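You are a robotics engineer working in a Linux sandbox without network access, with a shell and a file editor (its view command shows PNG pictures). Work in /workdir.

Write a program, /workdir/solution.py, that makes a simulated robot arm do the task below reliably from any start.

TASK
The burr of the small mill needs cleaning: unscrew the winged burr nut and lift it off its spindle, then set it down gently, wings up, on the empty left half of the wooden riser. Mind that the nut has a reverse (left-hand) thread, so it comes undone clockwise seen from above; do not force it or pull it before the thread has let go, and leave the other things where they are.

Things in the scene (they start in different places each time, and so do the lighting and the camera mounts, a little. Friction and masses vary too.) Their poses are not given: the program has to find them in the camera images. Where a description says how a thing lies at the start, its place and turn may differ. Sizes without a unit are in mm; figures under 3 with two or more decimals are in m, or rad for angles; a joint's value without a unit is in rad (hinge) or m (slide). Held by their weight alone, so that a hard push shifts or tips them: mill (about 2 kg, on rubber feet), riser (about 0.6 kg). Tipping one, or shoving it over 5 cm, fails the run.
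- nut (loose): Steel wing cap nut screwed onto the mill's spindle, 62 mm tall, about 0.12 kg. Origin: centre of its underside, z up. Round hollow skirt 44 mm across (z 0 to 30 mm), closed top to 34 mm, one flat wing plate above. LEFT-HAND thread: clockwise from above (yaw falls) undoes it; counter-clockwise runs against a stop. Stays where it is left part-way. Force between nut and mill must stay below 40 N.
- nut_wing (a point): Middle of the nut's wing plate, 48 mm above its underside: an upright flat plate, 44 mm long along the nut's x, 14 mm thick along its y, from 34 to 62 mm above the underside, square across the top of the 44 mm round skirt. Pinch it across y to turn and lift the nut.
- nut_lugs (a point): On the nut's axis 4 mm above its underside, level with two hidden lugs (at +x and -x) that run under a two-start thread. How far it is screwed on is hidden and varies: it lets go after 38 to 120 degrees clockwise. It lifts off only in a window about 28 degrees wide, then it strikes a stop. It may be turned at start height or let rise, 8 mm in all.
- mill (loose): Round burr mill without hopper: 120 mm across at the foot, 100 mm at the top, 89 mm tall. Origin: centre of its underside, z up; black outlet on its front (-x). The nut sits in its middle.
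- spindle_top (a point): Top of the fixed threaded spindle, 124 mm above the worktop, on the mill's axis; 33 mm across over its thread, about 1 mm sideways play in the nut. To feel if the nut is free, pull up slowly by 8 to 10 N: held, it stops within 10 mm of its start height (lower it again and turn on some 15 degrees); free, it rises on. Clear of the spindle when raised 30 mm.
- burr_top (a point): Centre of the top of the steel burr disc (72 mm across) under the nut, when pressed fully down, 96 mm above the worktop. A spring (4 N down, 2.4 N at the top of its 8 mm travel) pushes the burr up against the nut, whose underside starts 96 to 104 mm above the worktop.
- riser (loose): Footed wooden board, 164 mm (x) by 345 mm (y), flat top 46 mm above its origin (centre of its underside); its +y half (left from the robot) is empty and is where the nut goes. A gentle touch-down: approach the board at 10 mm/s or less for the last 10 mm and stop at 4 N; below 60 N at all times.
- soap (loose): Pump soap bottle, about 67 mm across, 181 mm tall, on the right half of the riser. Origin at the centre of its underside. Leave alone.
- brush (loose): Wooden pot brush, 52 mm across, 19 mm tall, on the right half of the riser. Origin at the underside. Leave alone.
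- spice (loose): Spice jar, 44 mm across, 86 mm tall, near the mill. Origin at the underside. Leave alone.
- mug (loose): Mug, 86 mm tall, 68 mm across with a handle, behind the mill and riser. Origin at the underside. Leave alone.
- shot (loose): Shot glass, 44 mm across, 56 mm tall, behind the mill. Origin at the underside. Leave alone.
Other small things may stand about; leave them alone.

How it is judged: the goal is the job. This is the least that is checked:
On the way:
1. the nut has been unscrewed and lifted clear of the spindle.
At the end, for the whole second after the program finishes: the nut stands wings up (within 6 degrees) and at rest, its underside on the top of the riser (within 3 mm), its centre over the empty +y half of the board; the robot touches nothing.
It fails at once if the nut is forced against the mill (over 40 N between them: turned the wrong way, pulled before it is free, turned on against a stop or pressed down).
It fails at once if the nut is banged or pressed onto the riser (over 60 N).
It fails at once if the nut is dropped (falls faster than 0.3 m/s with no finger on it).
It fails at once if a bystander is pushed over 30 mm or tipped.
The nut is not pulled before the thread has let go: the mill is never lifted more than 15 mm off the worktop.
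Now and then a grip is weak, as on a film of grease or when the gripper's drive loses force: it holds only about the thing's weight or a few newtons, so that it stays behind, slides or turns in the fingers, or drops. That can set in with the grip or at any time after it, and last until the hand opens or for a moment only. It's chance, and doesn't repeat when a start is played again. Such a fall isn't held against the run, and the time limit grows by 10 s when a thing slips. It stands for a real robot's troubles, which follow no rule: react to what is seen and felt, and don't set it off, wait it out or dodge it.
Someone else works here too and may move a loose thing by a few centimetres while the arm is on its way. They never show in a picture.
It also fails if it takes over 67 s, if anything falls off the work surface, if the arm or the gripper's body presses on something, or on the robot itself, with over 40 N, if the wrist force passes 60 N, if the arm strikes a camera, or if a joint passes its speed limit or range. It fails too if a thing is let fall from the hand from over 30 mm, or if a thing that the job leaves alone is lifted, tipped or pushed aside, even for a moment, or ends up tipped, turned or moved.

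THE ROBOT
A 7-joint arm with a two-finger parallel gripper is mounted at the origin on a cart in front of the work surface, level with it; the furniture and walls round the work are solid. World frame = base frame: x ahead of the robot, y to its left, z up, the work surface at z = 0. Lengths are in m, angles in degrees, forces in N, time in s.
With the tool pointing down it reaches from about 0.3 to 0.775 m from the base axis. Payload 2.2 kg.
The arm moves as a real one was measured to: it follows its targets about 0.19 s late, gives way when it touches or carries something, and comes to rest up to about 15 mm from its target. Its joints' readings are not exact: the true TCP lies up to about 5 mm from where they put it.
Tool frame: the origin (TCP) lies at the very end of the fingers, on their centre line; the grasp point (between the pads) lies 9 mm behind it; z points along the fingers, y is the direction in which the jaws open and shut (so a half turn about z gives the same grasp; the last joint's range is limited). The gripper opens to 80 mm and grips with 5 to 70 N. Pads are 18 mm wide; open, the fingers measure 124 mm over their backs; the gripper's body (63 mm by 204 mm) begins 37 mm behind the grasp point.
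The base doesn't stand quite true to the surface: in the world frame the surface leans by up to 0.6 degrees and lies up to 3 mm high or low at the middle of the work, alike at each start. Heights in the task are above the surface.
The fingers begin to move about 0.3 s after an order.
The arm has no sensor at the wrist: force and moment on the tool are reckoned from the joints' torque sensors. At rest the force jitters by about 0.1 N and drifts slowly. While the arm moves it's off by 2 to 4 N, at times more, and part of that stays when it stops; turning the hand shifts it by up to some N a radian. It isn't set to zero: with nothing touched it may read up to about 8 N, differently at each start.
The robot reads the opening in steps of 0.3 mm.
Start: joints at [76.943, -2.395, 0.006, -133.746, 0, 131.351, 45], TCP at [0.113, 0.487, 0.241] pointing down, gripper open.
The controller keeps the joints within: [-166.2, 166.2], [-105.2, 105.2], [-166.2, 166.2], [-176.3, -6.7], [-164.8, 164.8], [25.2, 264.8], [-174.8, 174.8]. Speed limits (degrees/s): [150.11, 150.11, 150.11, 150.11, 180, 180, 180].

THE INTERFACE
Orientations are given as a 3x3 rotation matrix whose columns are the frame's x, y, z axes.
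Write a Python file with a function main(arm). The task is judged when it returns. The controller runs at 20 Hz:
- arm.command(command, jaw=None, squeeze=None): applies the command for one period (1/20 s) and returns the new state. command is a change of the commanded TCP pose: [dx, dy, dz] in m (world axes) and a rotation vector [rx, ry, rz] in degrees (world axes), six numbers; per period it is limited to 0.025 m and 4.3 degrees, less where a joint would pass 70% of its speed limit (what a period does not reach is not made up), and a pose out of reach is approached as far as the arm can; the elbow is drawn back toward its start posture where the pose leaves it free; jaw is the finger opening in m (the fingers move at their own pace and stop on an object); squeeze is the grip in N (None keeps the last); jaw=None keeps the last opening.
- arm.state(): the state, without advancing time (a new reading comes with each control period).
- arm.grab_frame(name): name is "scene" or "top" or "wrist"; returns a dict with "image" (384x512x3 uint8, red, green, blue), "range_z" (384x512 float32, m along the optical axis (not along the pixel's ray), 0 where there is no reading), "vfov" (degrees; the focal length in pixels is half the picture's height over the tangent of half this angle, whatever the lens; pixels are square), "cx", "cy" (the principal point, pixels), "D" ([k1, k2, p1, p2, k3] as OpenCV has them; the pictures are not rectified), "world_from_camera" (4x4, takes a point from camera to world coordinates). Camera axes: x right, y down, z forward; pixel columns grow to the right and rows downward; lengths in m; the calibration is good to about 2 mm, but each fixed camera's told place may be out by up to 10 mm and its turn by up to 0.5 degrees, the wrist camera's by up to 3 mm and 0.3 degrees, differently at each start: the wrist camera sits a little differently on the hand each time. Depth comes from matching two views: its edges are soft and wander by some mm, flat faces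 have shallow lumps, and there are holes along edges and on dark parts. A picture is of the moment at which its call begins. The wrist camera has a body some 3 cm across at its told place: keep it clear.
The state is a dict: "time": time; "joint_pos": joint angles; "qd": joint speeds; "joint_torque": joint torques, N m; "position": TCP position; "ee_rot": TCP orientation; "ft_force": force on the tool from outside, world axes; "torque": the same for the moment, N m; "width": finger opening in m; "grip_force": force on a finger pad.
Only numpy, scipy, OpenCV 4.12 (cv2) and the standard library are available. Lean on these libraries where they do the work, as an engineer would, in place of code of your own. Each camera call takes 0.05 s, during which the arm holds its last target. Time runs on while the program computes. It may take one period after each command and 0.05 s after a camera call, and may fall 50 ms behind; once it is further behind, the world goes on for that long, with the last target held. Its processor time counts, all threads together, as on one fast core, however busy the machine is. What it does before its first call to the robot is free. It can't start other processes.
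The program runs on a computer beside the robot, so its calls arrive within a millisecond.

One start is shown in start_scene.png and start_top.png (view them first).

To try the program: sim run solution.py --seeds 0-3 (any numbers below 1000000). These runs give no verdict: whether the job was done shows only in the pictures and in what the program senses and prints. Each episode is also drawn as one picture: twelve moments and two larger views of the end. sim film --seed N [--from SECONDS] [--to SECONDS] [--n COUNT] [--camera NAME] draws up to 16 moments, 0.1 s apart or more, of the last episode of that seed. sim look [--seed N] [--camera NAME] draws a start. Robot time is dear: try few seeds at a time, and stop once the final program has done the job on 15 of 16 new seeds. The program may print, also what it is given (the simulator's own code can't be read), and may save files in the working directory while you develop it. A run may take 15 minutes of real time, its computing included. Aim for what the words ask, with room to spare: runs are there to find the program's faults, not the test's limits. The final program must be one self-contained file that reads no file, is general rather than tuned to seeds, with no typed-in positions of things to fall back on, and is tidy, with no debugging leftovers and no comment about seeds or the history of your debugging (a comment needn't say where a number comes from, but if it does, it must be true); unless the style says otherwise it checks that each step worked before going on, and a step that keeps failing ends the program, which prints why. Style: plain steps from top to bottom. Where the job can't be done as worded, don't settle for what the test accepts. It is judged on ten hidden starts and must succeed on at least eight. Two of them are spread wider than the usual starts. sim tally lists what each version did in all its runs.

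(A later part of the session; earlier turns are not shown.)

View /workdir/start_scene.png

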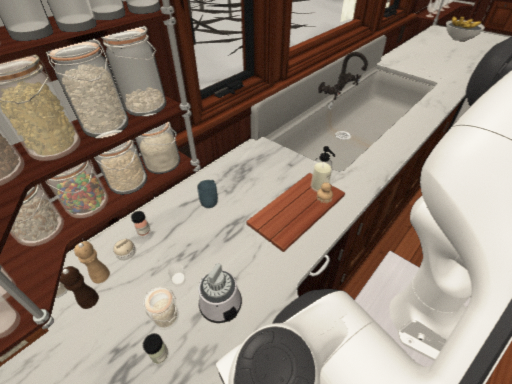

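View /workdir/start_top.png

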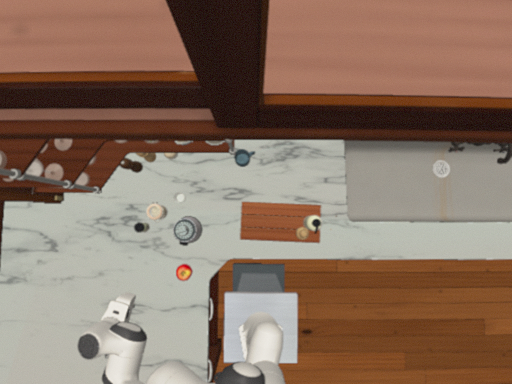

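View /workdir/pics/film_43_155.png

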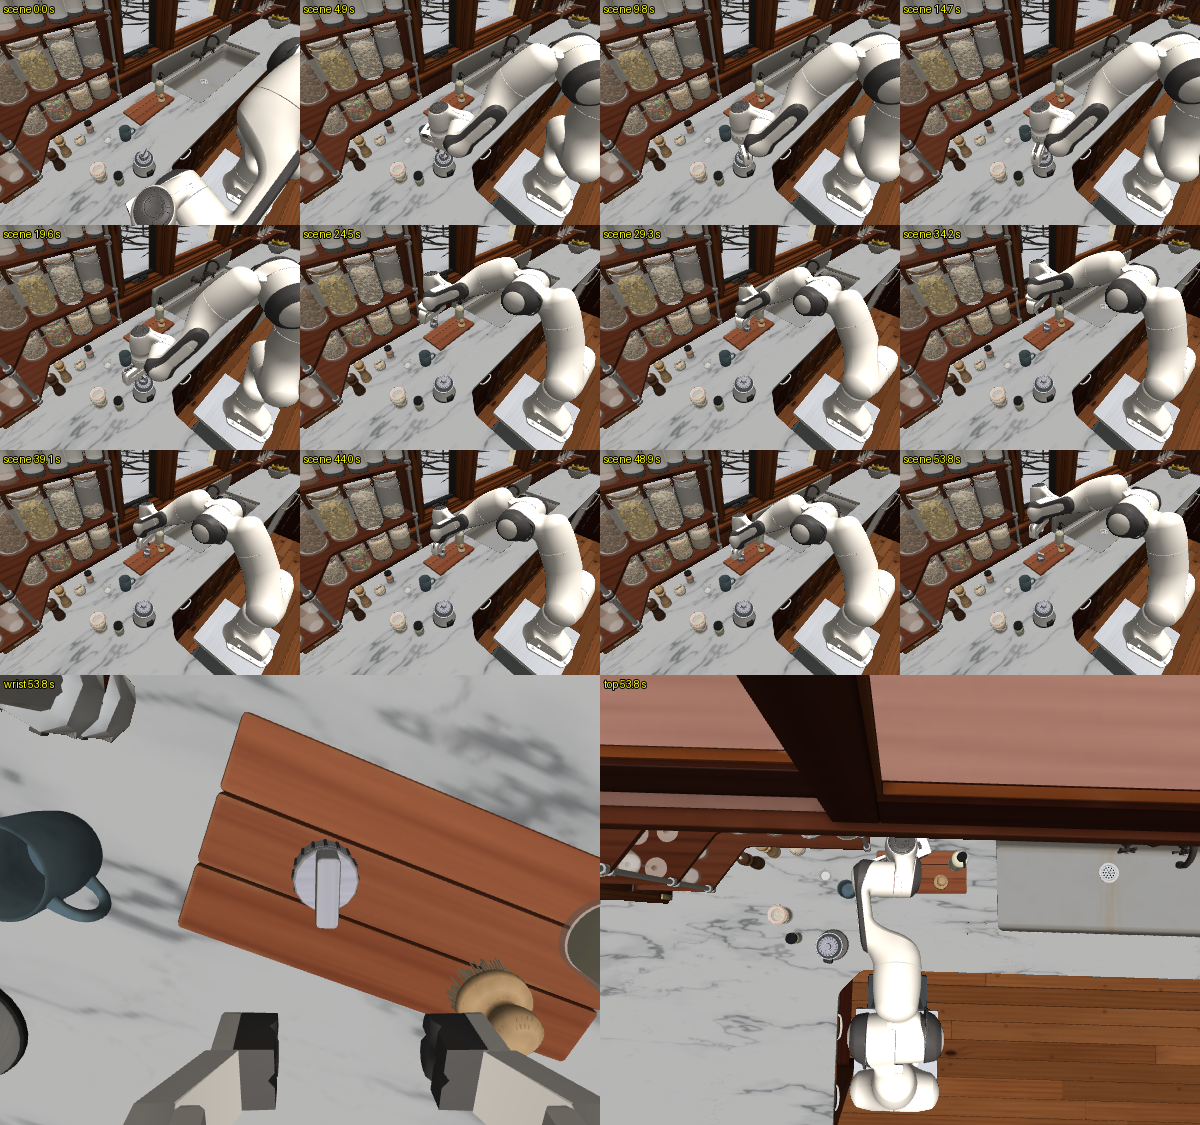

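```bash
cd /workdir; sed -n 1,175p solution.py; sim run solution.py --seeds 2000-2007 | grep -v held
```

```text
"""Unscrew the mill's left-hand wing nut and stand it on the empty half of the riser.

The nut is pinched by its wing, turned clockwise in steps and tested with a light pull after
each. Where the gripper's long body has no room to swing round (a mill close to the shelves),
the nut is held by its round skirt instead and turned in short strokes.

Lengths are in m, angles in degrees, forces in N.
"""
from collections import namedtuple

import cv2
import numpy as np
from scipy.spatial import cKDTree
from scipy.spatial.transform import Rotation

DT = 0.05
UP = np.array([0.0, 0.0, 1.0])

# The things; heights are over the worktop.
NUT_HEIGHT, SKIRT_TOP = 0.062, 0.034
WING_LENGTH, WING_THICKNESS = 0.044, 0.014
NUT_SEAT = 0.104            # the nut's underside on the fully risen burr
SPINDLE_TOP = 0.124
RISER_TOP, RISER_WIDTH, RISER_LENGTH = 0.046, 0.164, 0.345

# The hand.
SQUEEZE = 40.0
FINGER_FACE = 0.0078        # tool x of the fingertips' side that faces the wrist camera
SLIP = 0.004                # a nut that has moved this far in the fingers has slipped
BUMP = 10.0                 # a move stops at this upward force
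DEAD_BAND = 0.004           # the arm's friction stops it about this far short of its target
LOOK_HEIGHT = 0.24
CARRY_HEIGHT = 0.135        # of the nut's underside
# Seen from above, body and camera are covered by discs round these points (tool x, y).
OUTLINE = np.array([(0, -0.078), (0, -0.052), (0, -0.026), (0, 0), (0, 0.026), (0, 0.052), (0, 0.078),
                    (0.035, -0.007), (0.068, -0.014)])
ROOM = 0.045                # the discs' radius, with a margin for the scene camera's error

# Unscrewing.
FIRST_TURN, NEXT_TURN, LAST_TURN = 50.0, 16.0, 147.0
WRIST_RANGE = 162.0         # of the last joint, either way
WRIST_START = -70.0         # starting within 90 degrees of this, the whole turn is in range
TURN_RATE = 30.0
TURN_LAG = TURN_RATE * 0.19 + 2.0    # the hand trails its target by more only if the nut resists
TEST_PULL = 9.0

# A way to hold the nut: its width there, the jaws' orders, and the heights over the nut's underside
# of the fingertips and of the top of the part held.
Hold = namedtuple("Hold", "width open shut height top")
BY_WING = Hold(WING_THICKNESS, 0.040, 0.0, 0.041, NUT_HEIGHT)
BY_SKIRT = Hold(0.043, 0.062, 0.036, 0.023, SKIRT_TOP)
# A grip as made: how far the nut hangs below the fingertips, their height, the force reading just before.
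Grip = namedtuple("Grip", "hold hang height push")
Wing = namedtuple("Wing", "top yaw")        # middle of the wing's top face, and its direction
Spot = namedtuple("Spot", "place along")    # middle of the riser's +y half, and the riser's +y


class Failed(Exception):
    """A step cannot be done; the message says why."""


def wrap(angle, period=360.0):
    return (angle + period / 2) % period - period / 2


def bearing(point):
    return np.degrees(np.arctan2(point[1], point[0]))


# ---------------------------------------------------------------- the robot

class Robot:
    """Keeps the commanded pose (tool down, at a yaw) and turns pictures into points."""

    def __init__(self, arm):
        self.arm = arm
        self.state = arm.state()
        self.target = self.position.copy()
        self.target_yaw = bearing(self.rotation[:, 0])
        self.target_rotation = Rotation.from_matrix(self.rotation)
        self.camera_error = np.zeros(3)      # in the tool frame
        self.rays = {}

    @property
    def position(self):
        return np.array(self.state["position"])

    @property
    def rotation(self):
        return np.array(self.state["ee_rot"])

    @property
    def yaw(self):
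        return self.target_yaw + wrap(bearing(self.rotation[:, 0]) - self.target_yaw)

    @property
    def push(self):
        """Upward force on the tool; it has an offset, so only changes count."""
        return self.state["ft_force"][2]

    def yaw_for_wrist(self, angle):
        """The yaw at which the last joint would stand at an angle."""
        return self.yaw + self.state["joint_pos"][6] - angle

    def step(self, shift=(0, 0, 0), turn=0.0, **grip):
        self.target = self.target + shift
        self.target_yaw += turn
        rotation = Rotation.from_euler("xz", [180, self.target_yaw], degrees=True)
        change = (rotation * self.target_rotation.inv()).as_rotvec(degrees=True)
        self.target_rotation = rotation
        self.state = self.arm.command([*shift, *change], **grip)

    def wait(self, seconds, **grip):
        for _ in range(round(seconds / DT)):
            self.step(**grip)

    def glide(self, shift, turn=0.0, speed=0.25, limit=np.inf, **grip):
        """Moves the target smoothly; gives up and returns False if `push` passes the limit."""
        seconds = max(np.linalg.norm(shift) / speed, abs(turn) / 52.0, 0.15) + 0.1
        phase = np.linspace(0, 1, int(np.ceil(seconds / DT)) + 1)
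        for share in np.diff(phase ** 2 * (3 - 2 * phase)):
            if self.push > limit:
                return False
            self.step(share * np.asarray(shift), share * turn, **grip)
        return True

    def move(self, goal, yaw=None, speed=0.25, within=0.015, **grip):
        """Goes to a pose and trims the target until the arm is there; False if it lands on something."""
        limit = self.push + BUMP
        turn = 0.0 if yaw is None else yaw - self.target_yaw
        self.glide(goal - self.position, turn, speed, limit, **grip)
        for _ in range(4):
            if self.push > limit:
                self.relax()
                return False
            self.wait(0.35)
            error = goal - self.position
            if np.abs(error).max() < within and self.push <= limit:
                break
            self.glide(np.clip(error, -0.01, 0.01), limit=limit)
        return True

    def relax(self):
        """Stops pressing or pulling: brings the target to the height the hand is at."""
        self.glide((self.position - self.target) * UP)
        self.wait(0.1)

    def rise_to(self, height):
        if height > self.position[2]:
            self.move(np.r_[self.position[:2], height], speed=0.12)

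    def jaws(self, width):
        """Opens or shuts the fingers and waits until they have stopped."""
        self.wait(0.45, jaw=width, squeeze=SQUEEZE)
        for _ in range(15):
            before = self.state["width"]
            self.wait(0.1)
            if abs(self.state["width"] - before) < 0.0005:
                break

    def see(self, camera, stride=1):
        """A picture as world points (NaN where there is no depth), and the camera's place."""
        self.state = self.arm.state()
        frame = self.arm.grab_frame(camera)
        depth = frame["range_z"][::stride, ::stride]
        if (camera, stride) not in self.rays:
            rows, columns = frame["range_z"].shape
            focal = rows / 2 / np.tan(np.radians(frame["vfov"]) / 2)
            lens = np.array([[focal, 0, frame["cx"]], [0, focal, frame["cy"]], [0, 0, 1]])
            pixels = np.dstack(np.meshgrid(np.arange(0.0, columns, stride), np.arange(0.0, rows, stride)))
            flat = cv2.undistortPoints(pixels.reshape(-1, 1, 2), lens, np.asarray(frame["D"], float))
            self.rays[camera, stride] = np.dstack([flat.reshape(pixels.shape), np.ones(depth.shape)])
        pose = np.asarray(frame["world_from_camera"])
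        eye = pose[:3, 3] - (self.rotation @ self.camera_error if camera == "wrist" else 0.0)
        points = self.rays[camera, stride] * np.where(depth > 0, depth, np.nan)[..., None]
seed 2000: ran (27.15 s, 0.05 s of it while the program computed)
  peaks (forces smoothed over 0.04 s; joint_speed as a share of its limit): {'wrist_N': 9.14, 'joint_speed': 0.45}
  printed:
    Turned 82 degrees: free.
    The nut stands on the riser, 4 mm from the middle of its empty half.
seed 2001: ran (30.05 s, 0.05 s of it while the program computed)
  peaks (forces smoothed over 0.04 s; joint_speed as a share of its limit): {'wrist_N': 9.29, 'joint_speed': 0.42}
  printed:
    Turned 98 degrees: free.
    The nut stands on the riser, 4 mm from the middle of its empty half.
seed 2002: ran (23.35 s, 0.05 s of it while the program computed)
  peaks (forces smoothed over 0.04 s; joint_speed as a share of its limit): {'wrist_N': 5.46, 'joint_speed': 0.49}
  printed:
    Turned 66 degrees: free.
    The nut stands on the riser, 3 mm from the middle of its empty half.
seed 2003: ran (21.85 s)
  peaks (forces smoothed over 0.04 s; joint_speed as a share of its limit): {'wrist_N': 4.6, 'joint_speed': 0.42}
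  printed:
    Turned 50 degrees: free.
    The nut stands on the riser, 4 mm from the middle of its empty half.
seed 2004: ran (28.05 s)
  peaks (forces smoothed over 0.04 s; joint_speed as a share of its limit): {'wrist_N': 7.83, 'joint_speed': 0.39}
  printed:
    Turned 82 degrees: free.
    The nut stands on the riser, 4 mm from the middle of its empty half.
seed 2005: ran (35.15 s)
  peaks (forces smoothed over 0.04 s; joint_speed as a share of its limit): {'wrist_N': 8.6, 'joint_speed': 0.42}
  printed:
    Turned 130 degrees: free.
    The nut stands on the riser, 5 mm from the middle of its empty half.
seed 2006: ran (37.7 s)
  peaks (forces smoothed over 0.04 s; joint_speed as a share of its limit): {'wrist_N': 9.37, 'joint_speed': 0.53}
  printed:
    No room to swing the hand: holding the skirt, in strokes of 50 degrees.
    Turned 114 degrees: free.
    The nut stands on the riser, 3 mm from the middle of its empty half.
seed 2007: ran (29.3 s)
  peaks (forces smoothed over 0.04 s; joint_speed as a share of its limit): {'wrist_N': 8.85, 'joint_speed': 0.44}
  printed:
    Turned 98 degrees: free.
    The nut stands on the riser, 4 mm from the middle of its empty half.
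seed 2000 drawn, picture: /workdir/pics/film_54_2000.png
seed 2001 drawn, picture: /workdir/pics/film_54_2001.png
seed 2002 drawn, picture: /workdir/pics/film_54_2002.png
seed 2003 drawn, picture: /workdir/pics/film_54_2003.png
seed 2004 drawn, picture: /workdir/pics/film_54_2004.png
seed 2005 drawn, picture: /workdir/pics/film_54_2005.png
seed 2006 drawn, picture: /workdir/pics/film_54_2006.png
seed 2007 drawn, picture: /workdir/pics/film_54_2007.png
8 run
```

```bash
cd /workdir; sim run solution.py --seeds 2008-2015 | grep -v -E "held|drawn"; sim tally; python3 -c "
import cv2,numpy as np,glob
I=[]
for s in range(2000,2016):
    i=cv2.imread(glob.glob(f'pics/film_*_{s}.png')[0])[675:];i=cv2.resize(i,(500,188),interpolation=3);cv2.putText(i,str(s),(5,30),0,.6,(0,255,255),2);I.append(i)
cv2.imwrite('o.png',np.vstack([np.hstack(I[r*4:r*4+4]) for r in range(4)]))"
```

View /workdir/o.png

```text
seed 2008: ran (39.85 s)
  peaks (forces smoothed over 0.04 s; joint_speed as a share of its limit): {'wrist_N': 8.57, 'joint_speed': 0.44}
  printed:
    No room to swing the hand: holding the skirt, in strokes of 92 degrees.
    The nut slipped or caught on the spindle; gripping afresh.
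    Turned 109 degrees: free.
    The nut stands on the riser, 5 mm from the middle of its empty half.
seed 2009: ran (30.65 s)
  peaks (forces smoothed over 0.04 s; joint_speed as a share of its limit): {'wrist_N': 9.47, 'joint_speed': 0.52}
  printed:
    Turned 98 degrees: free.
    The nut stands on the riser, 3 mm from the middle of its empty half.
seed 2010: ran (25.0 s, 0.05 s of it while the program computed)
  peaks (forces smoothed over 0.04 s; joint_speed as a share of its limit): {'wrist_N': 7.7, 'joint_speed': 0.41}
  printed:
    Turned 66 degrees: free.
    The nut stands on the riser, 3 mm from the middle of its empty half.
seed 2011: ran (26.7 s, 0.05 s of it while the program computed)
  peaks (forces smoothed over 0.04 s; joint_speed as a share of its limit): {'wrist_N': 9.13, 'joint_speed': 0.4}
  printed:
    Turned 82 degrees: free.
    The nut stands on the riser, 2 mm from the middle of its empty half.
seed 2012: ran (22.1 s)
  peaks (forces smoothed over 0.04 s; joint_speed as a share of its limit): {'wrist_N': 10.22, 'joint_speed': 0.4}
  printed:
    Turned 50 degrees: free.
    The nut stands on the riser, 4 mm from the middle of its empty half.
seed 2013: ran (24.3 s)
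  peaks (forces smoothed over 0.04 s; joint_speed as a share of its limit): {'wrist_N': 9.44, 'joint_speed': 0.45}
  printed:
    Turned 66 degrees: free.
    The nut stands on the riser, 4 mm from the middle of its empty half.
seed 2014: ran (24.6 s)
  peaks (forces smoothed over 0.04 s; joint_speed as a share of its limit): {'wrist_N': 5.49, 'joint_speed': 0.48}
  printed:
    Turned 66 degrees: free.
    The nut stands on the riser, 4 mm from the middle of its empty half.
seed 2015: ran (40.3 s)
  peaks (forces smoothed over 0.04 s; joint_speed as a share of its limit): {'wrist_N': 8.58, 'joint_speed': 0.4}
  printed:
    No room to swing the hand: holding the skirt, in strokes of 118 degrees.
    Turned 130 degrees: free.
    The nut stands on the riser, 3 mm from the middle of its empty half.
8 run
version 1, cap.py: 6 runs, on seeds 0-5; peak wrist force 0 N, highest fall 0 mm, largest shift of a thing to be left alone 0 mm
version 2, e1.py: 2 runs, on seeds 0-1; peak wrist force 0 N, highest fall 0 mm, largest shift of a thing to be left alone 0 mm
version 3, e1.py: 2 runs, on seeds 0-1; peak wrist force 1 N, highest fall 0 mm, largest shift of a thing to be left alone 0 mm
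version 4, dev.py: 2 runs, on seeds 0-1; peak wrist force 10 N, highest fall 0 mm, largest shift of a thing to be left alone 0 mm
version 5, dev.py: 2 runs, on seeds 1-2; peak wrist force 10 N, highest fall 0 mm, largest shift of a thing to be left alone 0 mm
version 6, dev.py: 12 runs, on seeds 3-14; peak wrist force 11 N, highest fall 0 mm, largest shift of a thing to be left alone 0 mm
version 7, dev.py: 4 runs, on seeds 14,101,108,153; peak wrist force 11 N, highest fall 0 mm, largest shift of a thing to be left alone 0 mm
version 8, cap.py: 12 runs, on seeds 102-103,110,117,119-121,124,131,149-150,155; peak wrist force 0 N, highest fall 0 mm, largest shift of a thing to be left alone 0 mm
version 9, t.py: 1 runs, on seeds 155; peak wrist force 10 N, highest fall 0 mm, largest shift of a thing to be left alone 0 mm
version 10, dev.py: 3 runs, on seeds 101,121,124; peak wrist force 12 N, highest fall 0 mm, largest shift of a thing to be left alone 0 mm
version 11, solution.py as it stands: 16 runs, on seeds 2000-2015; peak wrist force 10 N, highest fall 0 mm, largest shift of a thing to be left alone 0 mm
```

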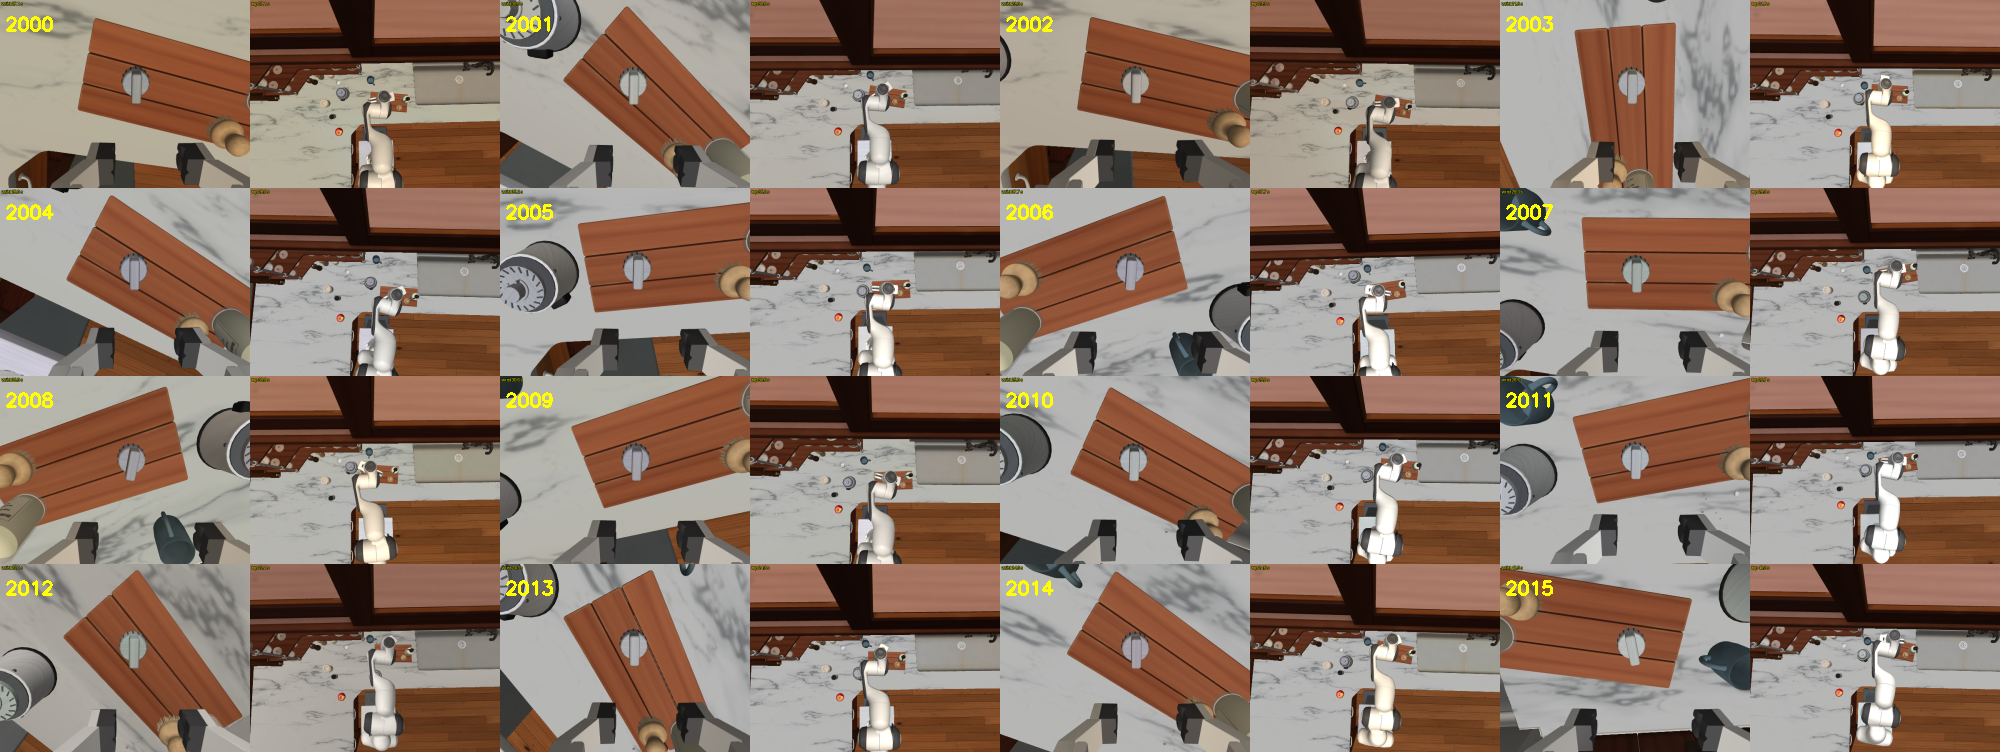

